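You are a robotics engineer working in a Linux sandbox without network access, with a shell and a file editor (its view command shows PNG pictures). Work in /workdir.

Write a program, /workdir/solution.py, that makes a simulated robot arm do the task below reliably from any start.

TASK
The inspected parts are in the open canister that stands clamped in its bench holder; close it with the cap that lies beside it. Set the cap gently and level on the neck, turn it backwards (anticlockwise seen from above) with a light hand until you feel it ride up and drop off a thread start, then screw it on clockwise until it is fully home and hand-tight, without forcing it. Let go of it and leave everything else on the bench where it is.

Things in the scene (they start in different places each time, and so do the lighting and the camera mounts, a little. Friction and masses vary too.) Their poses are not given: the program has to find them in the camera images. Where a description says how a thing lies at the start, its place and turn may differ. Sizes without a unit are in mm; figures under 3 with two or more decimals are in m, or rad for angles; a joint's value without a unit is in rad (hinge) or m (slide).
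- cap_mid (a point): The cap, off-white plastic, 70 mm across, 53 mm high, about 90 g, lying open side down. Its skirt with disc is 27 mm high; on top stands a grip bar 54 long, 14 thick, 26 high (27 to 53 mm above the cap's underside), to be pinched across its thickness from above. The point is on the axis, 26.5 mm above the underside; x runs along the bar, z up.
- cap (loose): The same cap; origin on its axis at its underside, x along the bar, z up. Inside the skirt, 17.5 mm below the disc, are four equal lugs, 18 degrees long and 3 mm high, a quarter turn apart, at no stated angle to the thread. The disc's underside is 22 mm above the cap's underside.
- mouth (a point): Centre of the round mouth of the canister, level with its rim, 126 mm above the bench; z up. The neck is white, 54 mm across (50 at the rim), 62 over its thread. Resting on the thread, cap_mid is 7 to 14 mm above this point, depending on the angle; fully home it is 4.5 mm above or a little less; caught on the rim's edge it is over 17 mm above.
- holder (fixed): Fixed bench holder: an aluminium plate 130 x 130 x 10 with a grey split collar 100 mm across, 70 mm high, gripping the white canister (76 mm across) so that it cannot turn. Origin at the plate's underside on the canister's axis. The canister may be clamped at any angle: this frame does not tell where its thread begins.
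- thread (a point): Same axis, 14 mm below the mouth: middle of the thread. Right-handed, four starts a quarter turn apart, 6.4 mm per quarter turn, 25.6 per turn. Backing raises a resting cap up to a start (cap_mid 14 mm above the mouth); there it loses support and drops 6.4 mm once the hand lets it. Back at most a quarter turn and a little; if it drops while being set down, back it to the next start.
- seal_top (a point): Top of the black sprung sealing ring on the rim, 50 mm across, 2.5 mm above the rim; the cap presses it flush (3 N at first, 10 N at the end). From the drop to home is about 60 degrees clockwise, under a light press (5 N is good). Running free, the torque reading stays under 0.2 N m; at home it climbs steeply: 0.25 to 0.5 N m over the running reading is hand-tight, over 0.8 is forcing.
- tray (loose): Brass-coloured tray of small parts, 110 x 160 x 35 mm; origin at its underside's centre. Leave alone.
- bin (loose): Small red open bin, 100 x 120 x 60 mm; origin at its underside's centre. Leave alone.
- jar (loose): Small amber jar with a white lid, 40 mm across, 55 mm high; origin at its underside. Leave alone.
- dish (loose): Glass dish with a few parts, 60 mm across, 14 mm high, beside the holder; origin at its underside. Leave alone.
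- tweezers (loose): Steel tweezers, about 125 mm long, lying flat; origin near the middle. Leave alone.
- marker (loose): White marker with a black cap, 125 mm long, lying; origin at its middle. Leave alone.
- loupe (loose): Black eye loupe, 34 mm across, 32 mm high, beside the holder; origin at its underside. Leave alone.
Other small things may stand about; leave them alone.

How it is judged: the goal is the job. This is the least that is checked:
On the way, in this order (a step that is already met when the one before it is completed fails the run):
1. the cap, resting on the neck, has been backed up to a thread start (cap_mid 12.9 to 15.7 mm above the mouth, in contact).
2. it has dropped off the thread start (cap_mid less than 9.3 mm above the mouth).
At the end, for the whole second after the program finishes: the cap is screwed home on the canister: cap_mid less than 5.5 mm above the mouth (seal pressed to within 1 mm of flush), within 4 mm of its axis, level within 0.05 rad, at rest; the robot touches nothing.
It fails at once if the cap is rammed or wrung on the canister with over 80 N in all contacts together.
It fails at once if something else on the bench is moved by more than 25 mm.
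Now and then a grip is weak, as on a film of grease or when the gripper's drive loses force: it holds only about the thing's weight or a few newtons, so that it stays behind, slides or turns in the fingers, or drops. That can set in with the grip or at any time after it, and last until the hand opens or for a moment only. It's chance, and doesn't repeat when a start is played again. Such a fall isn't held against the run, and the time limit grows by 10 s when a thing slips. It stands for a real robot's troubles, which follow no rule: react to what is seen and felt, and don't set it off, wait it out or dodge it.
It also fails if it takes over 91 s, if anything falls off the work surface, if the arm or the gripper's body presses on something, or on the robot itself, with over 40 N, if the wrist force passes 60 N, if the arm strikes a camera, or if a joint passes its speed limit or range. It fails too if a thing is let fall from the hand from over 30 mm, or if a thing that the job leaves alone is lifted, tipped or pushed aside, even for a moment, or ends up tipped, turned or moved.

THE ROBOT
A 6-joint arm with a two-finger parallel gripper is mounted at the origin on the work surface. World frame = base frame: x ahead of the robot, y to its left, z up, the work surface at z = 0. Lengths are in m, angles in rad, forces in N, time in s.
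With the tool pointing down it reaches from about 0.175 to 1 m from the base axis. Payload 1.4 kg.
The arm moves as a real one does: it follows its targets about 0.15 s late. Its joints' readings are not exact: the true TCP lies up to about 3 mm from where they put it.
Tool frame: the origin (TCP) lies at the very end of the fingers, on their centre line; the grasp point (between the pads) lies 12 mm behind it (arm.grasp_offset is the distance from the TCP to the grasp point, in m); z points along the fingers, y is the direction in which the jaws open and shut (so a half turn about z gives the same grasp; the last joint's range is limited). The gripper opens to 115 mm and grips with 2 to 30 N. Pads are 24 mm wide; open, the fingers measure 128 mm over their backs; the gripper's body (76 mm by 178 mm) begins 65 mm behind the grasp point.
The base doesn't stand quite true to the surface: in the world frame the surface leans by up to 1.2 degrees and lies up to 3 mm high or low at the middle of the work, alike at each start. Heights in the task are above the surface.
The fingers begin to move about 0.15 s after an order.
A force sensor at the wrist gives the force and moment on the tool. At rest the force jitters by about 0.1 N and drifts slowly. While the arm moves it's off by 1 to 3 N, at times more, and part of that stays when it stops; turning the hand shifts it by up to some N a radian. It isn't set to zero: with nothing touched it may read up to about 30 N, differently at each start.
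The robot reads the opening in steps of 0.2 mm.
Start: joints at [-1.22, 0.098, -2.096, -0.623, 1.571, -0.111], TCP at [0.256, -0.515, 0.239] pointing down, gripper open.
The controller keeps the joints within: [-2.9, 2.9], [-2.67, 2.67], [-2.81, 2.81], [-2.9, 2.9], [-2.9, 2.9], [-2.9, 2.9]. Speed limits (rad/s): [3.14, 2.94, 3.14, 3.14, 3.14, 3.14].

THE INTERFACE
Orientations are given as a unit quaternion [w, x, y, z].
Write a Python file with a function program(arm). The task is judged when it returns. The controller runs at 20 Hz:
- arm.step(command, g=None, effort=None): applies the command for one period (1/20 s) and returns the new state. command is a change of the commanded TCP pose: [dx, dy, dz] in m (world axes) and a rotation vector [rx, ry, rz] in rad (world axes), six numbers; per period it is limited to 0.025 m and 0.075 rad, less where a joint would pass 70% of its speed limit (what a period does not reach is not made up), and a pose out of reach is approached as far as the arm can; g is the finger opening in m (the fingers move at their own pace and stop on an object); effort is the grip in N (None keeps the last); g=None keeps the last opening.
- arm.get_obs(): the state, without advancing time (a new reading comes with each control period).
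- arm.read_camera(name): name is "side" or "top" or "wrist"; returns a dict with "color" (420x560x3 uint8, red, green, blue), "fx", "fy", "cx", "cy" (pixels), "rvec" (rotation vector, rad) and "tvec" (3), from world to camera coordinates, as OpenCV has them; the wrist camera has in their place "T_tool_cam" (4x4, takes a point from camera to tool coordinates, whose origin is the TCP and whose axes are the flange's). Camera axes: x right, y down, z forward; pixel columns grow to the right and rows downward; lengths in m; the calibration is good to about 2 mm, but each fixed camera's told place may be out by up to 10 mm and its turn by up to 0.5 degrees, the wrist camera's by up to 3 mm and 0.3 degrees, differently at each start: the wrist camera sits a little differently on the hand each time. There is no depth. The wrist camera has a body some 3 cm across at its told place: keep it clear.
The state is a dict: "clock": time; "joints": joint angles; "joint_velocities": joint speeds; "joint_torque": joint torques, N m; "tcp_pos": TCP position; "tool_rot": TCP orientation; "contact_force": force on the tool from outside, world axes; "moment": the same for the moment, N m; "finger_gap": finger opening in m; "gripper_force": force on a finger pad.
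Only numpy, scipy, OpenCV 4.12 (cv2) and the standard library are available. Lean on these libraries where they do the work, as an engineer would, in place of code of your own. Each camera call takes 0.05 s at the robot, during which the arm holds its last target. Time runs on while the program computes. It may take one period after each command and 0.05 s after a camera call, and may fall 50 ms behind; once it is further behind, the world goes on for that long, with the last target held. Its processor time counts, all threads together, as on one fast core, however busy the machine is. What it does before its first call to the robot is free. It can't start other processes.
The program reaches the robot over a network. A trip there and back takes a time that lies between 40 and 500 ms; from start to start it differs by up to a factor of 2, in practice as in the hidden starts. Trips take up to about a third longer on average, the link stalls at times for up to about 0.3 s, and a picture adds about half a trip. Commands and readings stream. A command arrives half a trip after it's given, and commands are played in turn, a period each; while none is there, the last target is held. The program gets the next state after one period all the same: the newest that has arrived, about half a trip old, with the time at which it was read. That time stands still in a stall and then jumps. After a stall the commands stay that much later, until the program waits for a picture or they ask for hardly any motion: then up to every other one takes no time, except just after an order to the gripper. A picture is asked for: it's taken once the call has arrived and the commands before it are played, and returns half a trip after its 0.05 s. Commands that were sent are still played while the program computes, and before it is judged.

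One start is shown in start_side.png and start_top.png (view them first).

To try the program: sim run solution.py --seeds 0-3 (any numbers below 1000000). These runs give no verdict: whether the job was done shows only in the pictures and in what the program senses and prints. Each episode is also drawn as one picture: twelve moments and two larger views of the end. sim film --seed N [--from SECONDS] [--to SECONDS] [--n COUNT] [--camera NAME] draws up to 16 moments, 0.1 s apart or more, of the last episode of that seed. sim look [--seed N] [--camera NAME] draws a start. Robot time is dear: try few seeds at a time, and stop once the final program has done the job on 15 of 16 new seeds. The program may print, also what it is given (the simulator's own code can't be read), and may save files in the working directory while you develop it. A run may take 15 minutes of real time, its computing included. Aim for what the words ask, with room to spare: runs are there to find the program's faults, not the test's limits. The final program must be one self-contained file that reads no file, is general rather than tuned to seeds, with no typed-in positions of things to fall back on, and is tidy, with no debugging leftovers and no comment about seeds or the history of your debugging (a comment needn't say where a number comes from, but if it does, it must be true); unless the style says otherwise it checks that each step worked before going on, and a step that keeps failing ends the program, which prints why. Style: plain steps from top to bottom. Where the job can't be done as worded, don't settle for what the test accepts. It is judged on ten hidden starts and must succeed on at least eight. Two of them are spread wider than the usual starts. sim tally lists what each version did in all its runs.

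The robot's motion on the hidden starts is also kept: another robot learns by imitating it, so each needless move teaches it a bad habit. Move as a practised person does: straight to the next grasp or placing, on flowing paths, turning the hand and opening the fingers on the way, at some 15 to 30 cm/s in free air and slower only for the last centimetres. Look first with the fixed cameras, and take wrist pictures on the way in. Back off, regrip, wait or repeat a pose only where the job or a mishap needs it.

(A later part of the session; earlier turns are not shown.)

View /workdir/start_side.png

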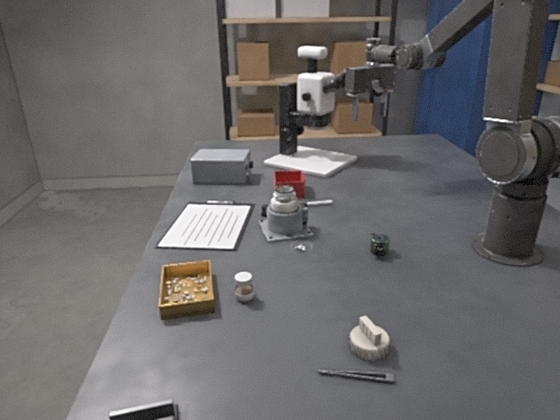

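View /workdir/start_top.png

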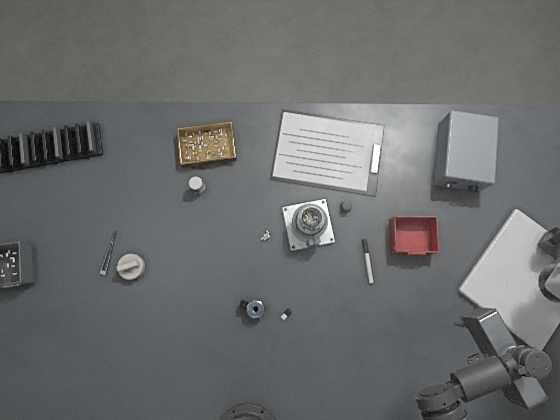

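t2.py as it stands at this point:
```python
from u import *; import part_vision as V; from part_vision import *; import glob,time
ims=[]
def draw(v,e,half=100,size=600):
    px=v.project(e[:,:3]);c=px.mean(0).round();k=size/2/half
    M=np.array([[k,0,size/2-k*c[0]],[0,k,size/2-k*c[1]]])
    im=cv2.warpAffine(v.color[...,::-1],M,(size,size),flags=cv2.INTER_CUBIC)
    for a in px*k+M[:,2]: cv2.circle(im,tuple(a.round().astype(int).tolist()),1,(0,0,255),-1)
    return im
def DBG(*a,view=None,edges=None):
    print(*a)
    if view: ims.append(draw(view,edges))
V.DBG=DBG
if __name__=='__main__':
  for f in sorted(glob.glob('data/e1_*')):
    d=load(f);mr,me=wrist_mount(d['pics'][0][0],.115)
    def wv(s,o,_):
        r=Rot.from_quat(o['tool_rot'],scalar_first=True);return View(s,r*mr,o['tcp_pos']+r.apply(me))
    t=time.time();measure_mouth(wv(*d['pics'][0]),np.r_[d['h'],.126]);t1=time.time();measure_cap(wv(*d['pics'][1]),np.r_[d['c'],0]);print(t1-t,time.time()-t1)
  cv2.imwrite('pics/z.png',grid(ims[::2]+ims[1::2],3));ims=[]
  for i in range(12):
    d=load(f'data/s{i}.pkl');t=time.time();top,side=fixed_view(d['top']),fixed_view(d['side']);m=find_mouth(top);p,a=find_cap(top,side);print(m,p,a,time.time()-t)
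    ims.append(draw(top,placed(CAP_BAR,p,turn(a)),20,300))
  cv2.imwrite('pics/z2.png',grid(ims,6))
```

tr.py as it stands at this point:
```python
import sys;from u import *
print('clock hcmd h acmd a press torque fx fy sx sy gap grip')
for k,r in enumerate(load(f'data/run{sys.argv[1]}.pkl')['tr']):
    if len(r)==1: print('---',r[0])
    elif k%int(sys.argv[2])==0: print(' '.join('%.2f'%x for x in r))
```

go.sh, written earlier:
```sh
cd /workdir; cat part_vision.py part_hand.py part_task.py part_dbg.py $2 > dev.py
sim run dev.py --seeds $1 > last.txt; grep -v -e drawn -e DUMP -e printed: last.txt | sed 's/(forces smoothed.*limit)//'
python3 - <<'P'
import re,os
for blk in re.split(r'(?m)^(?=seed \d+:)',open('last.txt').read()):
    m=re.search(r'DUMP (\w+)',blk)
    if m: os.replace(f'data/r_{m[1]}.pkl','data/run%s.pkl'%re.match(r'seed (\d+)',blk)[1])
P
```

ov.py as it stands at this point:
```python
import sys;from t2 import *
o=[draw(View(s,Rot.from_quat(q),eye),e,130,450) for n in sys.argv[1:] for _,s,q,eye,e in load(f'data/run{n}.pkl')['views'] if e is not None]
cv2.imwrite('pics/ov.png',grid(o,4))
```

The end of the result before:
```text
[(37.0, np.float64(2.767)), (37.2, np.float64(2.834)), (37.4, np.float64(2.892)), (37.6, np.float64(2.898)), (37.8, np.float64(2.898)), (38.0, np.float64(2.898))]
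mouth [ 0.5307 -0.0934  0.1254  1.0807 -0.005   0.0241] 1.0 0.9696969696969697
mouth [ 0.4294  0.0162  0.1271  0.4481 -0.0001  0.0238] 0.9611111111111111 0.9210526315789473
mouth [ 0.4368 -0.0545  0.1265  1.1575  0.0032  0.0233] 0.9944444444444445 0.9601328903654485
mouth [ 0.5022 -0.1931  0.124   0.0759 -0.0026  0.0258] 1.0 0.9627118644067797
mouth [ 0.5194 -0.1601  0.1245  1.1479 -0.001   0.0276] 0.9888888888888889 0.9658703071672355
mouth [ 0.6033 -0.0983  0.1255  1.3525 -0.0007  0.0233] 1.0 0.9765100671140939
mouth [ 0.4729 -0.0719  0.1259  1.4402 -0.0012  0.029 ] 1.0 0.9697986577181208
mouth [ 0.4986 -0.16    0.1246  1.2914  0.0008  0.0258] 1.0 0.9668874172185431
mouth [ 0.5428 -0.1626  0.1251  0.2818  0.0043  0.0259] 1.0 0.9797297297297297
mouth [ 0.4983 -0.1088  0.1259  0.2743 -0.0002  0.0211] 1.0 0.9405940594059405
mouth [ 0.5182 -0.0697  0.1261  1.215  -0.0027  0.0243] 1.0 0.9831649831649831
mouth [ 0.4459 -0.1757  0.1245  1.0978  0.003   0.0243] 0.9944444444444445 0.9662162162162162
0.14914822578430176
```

```bash
cd /workdir; (bash go.sh 5-6; bash go.sh 11-16) | grep -v -e mount -e cands
```

```text
seed 5: ran (28.77 s, 0.54 s of it while the program computed)
  peaks : {'wrist_N': 7.56, 'joint_speed': 0.27}
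    4.7 cap [0.5879 0.1563 0.0057] [0.5883 0.1565 0.0046 1.3837] 0.7933
    8.6 mouth [ 0.6033 -0.0983  0.1255  1.3521 -0.0005  0.0231] 1.0 0.9761
    8.6 held [-1.1896 -0.0304 -3.7645 -0.375 ] 0.7159
    15.4 set 0.0092 [-0.0023 -0.0092 -0.0002]
    20.6 drop: crest 0.012 [ 0.  45.4 53.3] fall 0.0059 land 0.0066 [-0.0108 -0.0197 -0.0005]
    26.0 home 0.0028 past 6.296 run 0.1261 tq 0.52 [-0.0114 -0.0196 -0.0005]
    The cap is screwed home, hand-tight.
seed 6: ran (31.71 s, 0.64 s of it while the program computed)
  peaks : {'wrist_N': 10.06, 'joint_speed': 0.25}
    5.4 cap [0.6067 0.3328 0.0061] [0.6066 0.3329 0.0054 1.5972] 0.7097
    10.3 mouth [ 0.4729 -0.0719  0.126   1.4402 -0.0012  0.0292] 1.0 0.9727
    10.3 held [-1.0858 -0.0449 -0.1207  0.6222] 0.5402
    10.3 held wide [-1.5756 -0.6284 -1.905   6.6323] 0.6966
    17.7 set 0.0093 [0. 0. 0.]
    23.0 drop: crest 0.0119 [ 0.  43.5 54.3] fall 0.0058 land 0.0068 [-0.0101  0.0198  0.0006]
    28.8 home 0.0026 past 4.5258 run 0.0225 tq 0.4052 [-0.0375  0.0323  0.0009]
    The cap is screwed home, hand-tight.
2 run
seed 11: ran (25.58 s, 0.53 s of it while the program computed)
  peaks : {'wrist_N': 11.31, 'joint_speed': 0.28}
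    4.8 cap [0.4592 0.2306 0.0078] [0.4589 0.2304 0.0071 2.0946] 0.7161
    9.4 mouth [ 0.4459 -0.1757  0.1244  1.0977  0.0028  0.0242] 0.9944 0.959
    9.4 held [-0.4963 -0.0617 -2.4695 -0.8482] 0.7079
    14.2 set 0.0138 [ 0.0001 -0.0005 -0.    ]
    17.8 drop: crest 0.0144 [ 0.   9.8 23.2] fall 0.0063 land 0.0091 [ 0.1272 -0.2966 -0.0075]
    22.7 home 0.0052 past 2.1588 run 0.0681 tq 0.4603 [ 0.1272 -0.2966 -0.0075]
    The cap is screwed home, hand-tight.
seed 12: ran (26.78 s, 0.51 s of it while the program computed)
  peaks : {'wrist_N': 7.23, 'joint_speed': 0.31}
    5.2 cap [0.42   0.3258 0.0051] [0.4198 0.3249 0.0038 1.0669] 0.6712
    10.0 mouth [0.498  0.0024 0.1277 1.2433 0.0027 0.0252] 1.0 0.9793
    10.0 held [ 2.4472 -0.0481  2.5196 -0.0297] 0.6667
    14.8 set 0.0137 [ 0.0832 -0.1097 -0.003 ]
    18.1 drop: crest 0.0144 [-0.  22.1 36.2] fall 0.005 land 0.0104 [ 1.1898 -1.9272 -0.0518]
    23.9 home 0.005 past 3.9856 run 0.1511 tq 0.5146 [ 1.2135 -0.4562 -0.0148]
    The cap is screwed home, hand-tight.
seed 13: ran (29.8 s, 0.53 s of it while the program computed)
  peaks : {'wrist_N': 8.17, 'joint_speed': 0.29}
    4.5 cap [0.5411 0.1569 0.0041] [0.5413 0.1571 0.0032 1.3385] 0.719
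    8.7 mouth [ 0.6022 -0.1646  0.1249  1.3299  0.0011  0.0212] 1.0 0.9633
    8.7 held [-1.2509 -0.0202 -1.3257 -0.6128] 0.6977
    15.9 set 0.0091 [0. 0. 0.]
    21.3 drop: crest 0.0124 [-0.  51.5 60.3] fall 0.006 land 0.007 [ 0.0038 -0.0041 -0.0001]
    26.9 home 0.0032 past 3.1766 run 0.0448 tq 0.3851 [ 0.0038 -0.0041 -0.0001]
    The cap is screwed home, hand-tight.
seed 14: ran (28.22 s, 0.52 s of it while the program computed)
  peaks : {'wrist_N': 9.06, 'joint_speed': 0.26}
    4.9 cap [0.5867 0.2633 0.0054] [0.5866 0.2633 0.005  1.4814] 0.7785
    9.1 mouth [ 0.4861 -0.0552  0.1265  0.3553  0.0007  0.0231] 0.9944 0.9664
    9.1 held [-0.6695  0.0053 -0.9696 -1.6369] 0.6932
    15.1 set 0.0111 [0.0014 0.0029 0.0001]
    19.8 drop: crest 0.0131 [ 0.  36.1 53.3] fall 0.0059 land 0.0085 [ 0.6677 -0.458  -0.011 ]
    25.4 home 0.0041 past 3.9617 run 0.0915 tq 0.4608 [ 0.6677 -0.458  -0.011 ]
    The cap is screwed home, hand-tight.
seed 15: ran (28.24 s, 0.5 s of it while the program computed)
  peaks : {'wrist_N': 8.97, 'joint_speed': 0.25}
    4.8 cap [0.4934 0.1857 0.0085] [0.4933 0.186  0.0072 2.0253] 0.649
    8.7 mouth [0.5269 0.0012 0.1269 1.1108 0.0029 0.03  ] 1.0 0.9654
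    8.7 held [-1.3261 -0.0157 -2.9384 -0.3611] 0.6818
    14.5 set 0.0118 [ 0.1864 -0.479  -0.0149]
    19.6 drop: crest 0.0152 [ 0.  52.5 65.3] fall 0.0059 land 0.0102 [ 0.729  -0.9311 -0.03  ]
    25.3 home 0.0058 past 6.2555 run 0.0847 tq 0.5032 [ 0.7316 -0.9272 -0.0299]
    The cap is screwed home, hand-tight.
seed 16: ran (29.58 s, 0.55 s of it while the program computed)
  peaks : {'wrist_N': 7.44, 'joint_speed': 0.25}
    4.9 cap [0.4668 0.3066 0.0052] [0.4667 0.3062 0.0046 0.6276] 0.7355
    9.6 mouth [ 0.5755 -0.1778  0.125   1.4142  0.0038  0.0245] 1.0 0.9278
    9.6 held [ 1.2881 -0.0467  0.7995  1.3951] 0.7791
    16.0 set 0.0099 [-0.      0.0001  0.    ]
    21.4 drop: crest 0.0135 [-0.  60.3 68.3] fall 0.0058 land 0.0083 [ 0.156   0.0093 -0.0004]
    26.8 home 0.0043 past 6.1029 run 0.1319 tq 0.5227 [ 0.166   0.0189 -0.0002]
    The cap is screwed home, hand-tight.
6 run
```

```bash
cd /workdir; python3 - <<'E'
from t2 import *
o=[draw(View(s,Rot.from_quat(q),eye),e,110 if k=='held' else 75,480) for n in (12,15,5,6,16,11) for k,s,q,eye,e in load(f'data/run{n}.pkl')['views'] if k in('held','cap')]
cv2.imwrite('pics/ov.png',grid(o,4))
E
python3 tr.py 15 4 | head -32; python3 tr.py 12 4 | sed -n 15,50p
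```

View /workdir/pics/ov.png

```text
clock hcmd h acmd a press torque fx fy sx sy gap grip
10.57 28.55 40.63 0.00 -0.12 0.25 0.00 0.20 0.34 0.00 0.00 13.86 29.99
10.76 26.75 30.39 0.00 -0.00 -0.14 -0.01 0.07 -0.22 0.00 0.00 13.86 29.99
10.94 24.95 29.63 0.00 0.03 0.06 -0.01 -0.41 0.01 0.00 0.00 13.86 29.99
11.16 23.60 27.47 0.00 0.02 0.50 -0.01 -0.43 0.27 0.00 0.00 13.86 29.99
11.35 21.80 26.12 0.00 0.02 0.14 -0.02 -0.25 -0.36 0.00 0.00 13.86 30.00
11.56 20.00 24.57 0.00 0.02 1.05 -0.01 0.25 -0.84 0.00 0.00 13.86 30.00
11.73 18.23 22.73 0.00 0.01 0.27 -0.01 0.15 -1.09 0.00 0.00 13.86 30.00
11.96 16.80 20.47 0.00 -0.00 0.18 -0.01 -0.39 -0.21 0.00 0.00 13.86 29.99
12.17 15.74 18.80 0.00 -0.01 0.23 -0.01 -0.42 -0.72 0.00 0.00 13.86 29.99
12.36 14.94 17.63 0.00 -0.02 0.86 -0.00 0.09 -1.01 0.00 0.00 13.86 29.99
12.55 14.34 16.54 0.00 -0.02 0.90 -0.00 0.43 -1.39 0.00 0.00 13.86 30.00
12.76 13.90 15.63 0.00 -0.03 0.84 -0.01 0.64 -1.27 0.00 0.00 13.86 30.00
12.97 13.50 14.96 0.00 -0.03 0.83 -0.02 0.67 -1.71 0.00 -0.01 13.86 29.99
13.17 13.10 14.46 0.00 -0.02 1.44 -0.02 0.76 -1.90 0.01 -0.03 13.86 30.00
13.36 12.73 14.05 0.00 -0.01 1.33 -0.02 0.71 -2.35 0.02 -0.06 13.86 30.00
13.56 12.34 13.67 0.00 -0.01 1.19 0.00 0.86 -2.47 0.04 -0.12 13.86 30.00
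13.76 11.96 13.27 0.00 -0.01 1.30 -0.00 0.87 -2.43 0.07 -0.19 13.86 30.00
13.96 11.58 12.84 0.00 -0.01 1.45 0.00 0.98 -2.40 0.10 -0.26 13.86 30.00
14.15 11.20 12.45 0.00 -0.01 1.34 -0.01 1.09 -2.50 0.13 -0.34 13.86 30.00
14.38 10.83 12.01 0.00 0.00 1.58 -0.01 1.25 -2.63 0.16 -0.42 13.86 30.00
--- -1
14.72 11.57 11.70 1.15 0.02 7.55 -0.04 -2.97 -2.71 0.19 -0.48 13.86 30.00
14.88 11.99 11.67 4.13 0.12 8.82 -0.09 -3.77 -2.77 0.19 -0.48 13.86 30.00
15.12 12.27 11.79 8.14 1.67 6.83 -0.19 1.32 -2.54 0.19 -0.48 13.86 30.01
15.31 12.40 12.06 12.15 4.68 4.62 -0.12 1.18 -3.01 0.19 -0.48 13.86 30.00
15.48 12.75 12.30 16.16 8.07 5.12 -0.13 0.69 -2.78 0.19 -0.48 13.86 30.00
15.69 13.00 12.58 20.17 12.23 4.29 -0.15 0.49 -2.36 0.19 -0.48 13.86 30.00
15.87 13.29 12.84 24.18 15.74 4.48 -0.13 0.73 -1.42 0.19 -0.48 13.86 30.00
16.11 13.60 13.18 28.19 20.59 4.99 -0.14 0.44 -1.81 0.19 -0.48 13.86 30.00
16.27 13.82 13.41 32.20 23.76 4.88 -0.14 1.60 -1.96 0.19 -0.48 13.86 30.00
16.52 14.09 13.77 36.21 28.78 4.29 -0.14 0.66 -1.55 0.19 -0.48 13.86 30.00
14.42 13.13 14.37 0.00 -0.02 2.06 -0.01 1.41 -2.11 0.02 -0.02 13.86 29.87
14.62 12.80 14.08 0.00 -0.01 2.41 -0.01 1.64 -2.38 0.05 -0.06 13.86 29.87
14.82 12.48 13.68 0.00 -0.01 2.51 -0.01 2.07 -2.49 0.08 -0.11 13.86 29.87
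--- -1
14.96 13.15 13.40 0.69 -0.01 2.44 -0.00 2.00 -2.55 0.12 -0.15 13.86 29.87
15.16 13.29 13.23 3.21 0.11 3.21 -0.02 1.06 -2.64 0.15 -0.20 13.86 29.87
15.36 13.65 13.11 7.13 1.45 5.61 -0.17 -0.05 -5.27 0.16 -0.25 13.86 29.91
15.52 13.89 13.26 11.14 3.65 4.65 -0.17 1.05 -6.24 0.19 -0.42 13.86 29.91
15.76 14.07 13.60 15.15 8.20 2.79 -0.18 1.62 -6.05 0.24 -0.66 13.86 29.91
15.97 14.32 13.87 19.17 12.36 3.95 -0.19 2.33 -5.84 0.31 -0.89 13.86 29.91
16.17 14.61 14.10 23.18 16.36 3.80 -0.21 2.02 -5.25 0.40 -1.11 13.86 29.91
16.37 14.88 14.30 27.19 20.12 3.60 -0.22 2.29 -4.86 0.47 -1.29 13.86 29.91
16.57 14.98 14.47 31.20 24.11 1.86 -0.21 3.78 -3.72 0.59 -1.49 13.86 29.91
16.77 15.09 14.56 35.21 28.13 0.59 -0.20 4.55 -4.44 0.76 -1.66 13.86 29.90
--- -2
16.91 13.14 14.60 36.21 30.98 0.72 -0.20 4.59 -3.95 0.89 -1.78 13.86 29.90
17.11 11.96 14.67 36.21 34.85 -0.03 -0.21 4.37 -3.29 1.07 -1.94 13.86 29.90
17.30 11.10 13.53 36.21 36.14 0.47 -0.11 1.05 -0.49 1.20 -2.04 13.86 29.90
17.48 10.43 11.97 36.21 36.26 0.61 -0.10 0.51 0.15 1.20 -2.04 13.86 29.90
17.72 9.94 11.17 36.21 36.25 1.45 -0.11 -0.04 1.33 1.20 -2.04 13.86 29.91
17.90 9.57 10.77 36.21 36.24 1.93 -0.10 -0.20 2.64 1.20 -2.02 13.86 29.92
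18.12 9.24 10.41 36.21 36.24 2.47 -0.09 -0.37 3.42 1.19 -1.95 13.86 29.93
--- -1
18.27 9.79 10.17 35.87 36.24 2.78 -0.10 -0.14 4.07 1.18 -1.87 13.86 29.93
18.47 9.60 9.94 33.80 36.19 3.28 -0.10 -0.17 4.64 1.18 -1.73 13.86 29.94
18.66 9.29 9.75 29.91 35.25 2.69 -0.08 -0.67 5.21 1.16 -1.56 13.86 29.95
18.87 8.79 9.42 25.32 32.60 0.90 -0.01 0.42 6.13 1.15 -1.32 13.86 29.94
19.04 8.31 9.26 20.74 29.02 0.81 -0.01 0.60 5.24 1.18 -1.08 13.86 29.93
19.27 7.91 8.72 16.16 24.06 0.43 -0.01 0.12 4.25 1.18 -0.84 13.86 29.92
19.45 7.45 8.29 11.57 19.88 1.92 -0.01 0.39 3.84 1.21 -0.62 13.86 29.91
19.63 7.00 8.02 6.99 15.80 1.43 0.00 0.38 2.77 1.21 -0.50 13.86 29.91
19.87 6.56 7.87 2.41 10.49 1.63 0.00 0.35 1.21 1.21 -0.46 13.86 29.90
20.06 6.21 7.77 -2.18 6.11 3.83 0.04 0.65 1.66 1.21 -0.46 13.86 29.90
20.23 5.94 7.55 -6.76 2.11 4.13 0.06 1.16 -0.31 1.21 -0.46 13.86 29.90
20.46 5.61 7.28 -11.34 -3.03 5.29 0.09 -0.80 0.07 1.21 -0.46 13.86 29.90
20.67 5.28 7.07 -15.93 -7.63 5.01 0.11 -0.63 0.78 1.21 -0.46 13.86 29.90
```

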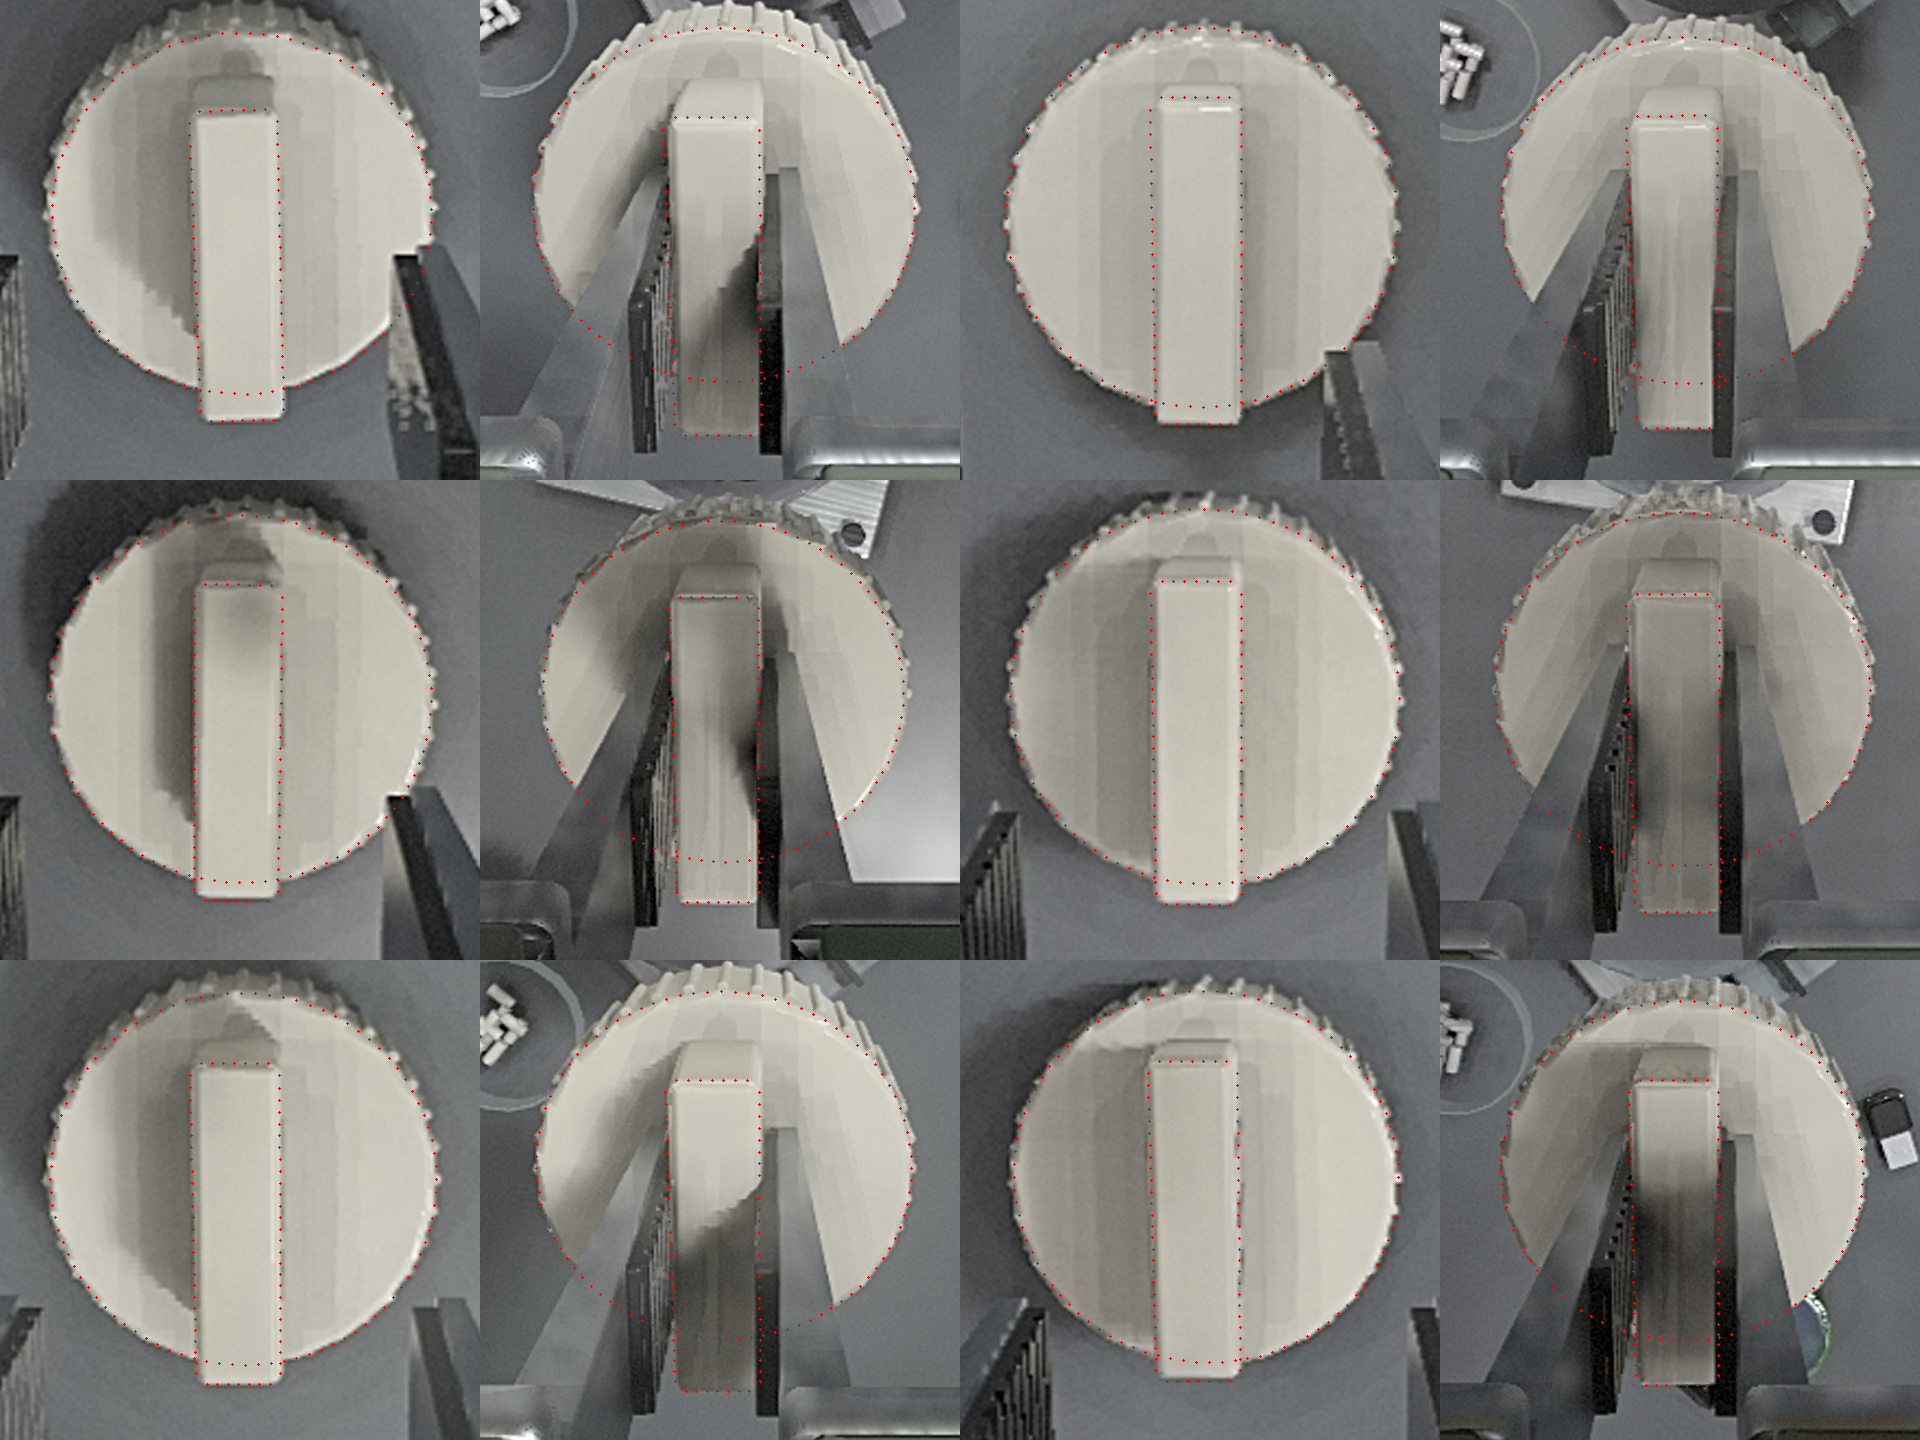

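```bash
cd /workdir; cat > t7.py <<'E'
from t2 import *
ends=np.vstack([line([s*.027,-.006,.053],[s*.027,.006,.053],[s,0,0],0,12) for s in(1,-1)])
far=CAP_RIM[CAP_RIM[:,0]<.014]; far2=ring(.0348,.027,1,180);far2=far2[far2[:,0]<.014]
foot=ring(.035,0,0);foot=foot[foot[:,0]>.024]
M=dict(now=CAP,far=np.vstack([far,CAP_BAR]),farends=np.vstack([far2,CAP_BAR,ends]),allends=np.vstack([ring(.0348,.027,1,180),CAP_BAR,ends]),foot=np.vstack([far2,CAP_BAR,ends,foot]))
R={k:[] for k in M}
for n in (0,1,2,3,5,6,8,9,11,12,13,14,15,16):
    d=load(f'data/run{n}.pkl');home=[r for r in d['tr'] if len(r)>1][-1][2]
    k,s,q,eye,e=[w for w in d['views'] if w[0].startswith('held')][-1]
    rot,_=Rot.align_vectors(e[:,:3]-e[:,:3].mean(0),CAP[:,:3]-CAP[:,:3].mean(0));pos=e[0,:3]-rot.apply(CAP[0,:3])
    v=View(s,Rot.from_quat(q),eye)
    for sd in(1,-1): v.hide(pos+rot.apply([[x,sd*y,z] for x in(-.014,.014) for y in(.006,.016) for z in(.031,.11)]))
    for k,m in M.items():
        p,sh=fit(v,lambda p:placed(m,pos+rot.apply(p),rot),np.zeros(3),[.005,.001,.005],(6,4,2));R[k].append((p[0]*1e3,p[2]*1e3+home-4.4,sh))
for k,r in R.items(): r=np.array(r);print(k,r.mean(0),r.std(0));print(r.T.round(1)[:2])
E
python3 t7.py
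```

```text
now [-0.0572 -0.5888  0.7089] [0.1429 0.6452 0.0556]
[[-0.   0.   0.  -0.   0.1  0.  -0.  -0.  -0.2 -0.1 -0.1 -0.  -0.5  0. ]
 [-0.8 -1.  -0.6 -0.4 -1.3 -1.4 -0.8 -1.4  0.3  0.1 -1.2 -0.5  0.7 -0.1]]
far [-0.0738 -0.619   0.7236] [0.2709 0.5606 0.053 ]
[[-0.1 -0.1  0.2  0.   0.1  0.1 -0.   0.1 -0.4 -0.2  0.1 -0.3 -0.8  0.3]
 [-0.9 -1.2 -0.5 -0.4 -1.2 -1.3 -0.9 -1.2  0.1  0.  -1.  -0.8  0.3  0.3]]
farends [-0.0644 -0.5139  0.747 ] [0.2827 0.5624 0.0475]
[[-0.1 -0.1  0.1  0.   0.1  0.5  0.   0.1 -0.4 -0.2 -0.1 -0.3 -0.8  0.2]
 [-0.9 -1.  -0.6 -0.3 -1.2 -0.1 -0.7 -1.3  0.   0.2 -1.3 -0.7  0.5  0.1]]
allends [-0.0341 -0.4833  0.7154] [0.1798 0.6219 0.0529]
[[-0.  -0.   0.   0.   0.2  0.3 -0.  -0.1 -0.2 -0.1 -0.   0.  -0.6  0. ]
 [-0.8 -1.  -0.7 -0.3 -1.1 -0.5 -0.7 -1.5  0.2  0.4 -1.2 -0.2  0.8 -0.2]]
foot [ 0.0294 -0.3681  0.7127] [0.3303 0.45   0.0375]
[[ 0.1  0.1  0.3  0.1  0.3  0.5 -0.   0.2 -0.3 -0.3  0.5 -0.3 -0.8  0.1]
 [-0.6 -0.7 -0.4 -0.2 -0.9  0.  -0.8 -1.1  0.2  0.  -0.5 -0.7  0.5 -0. ]]
```

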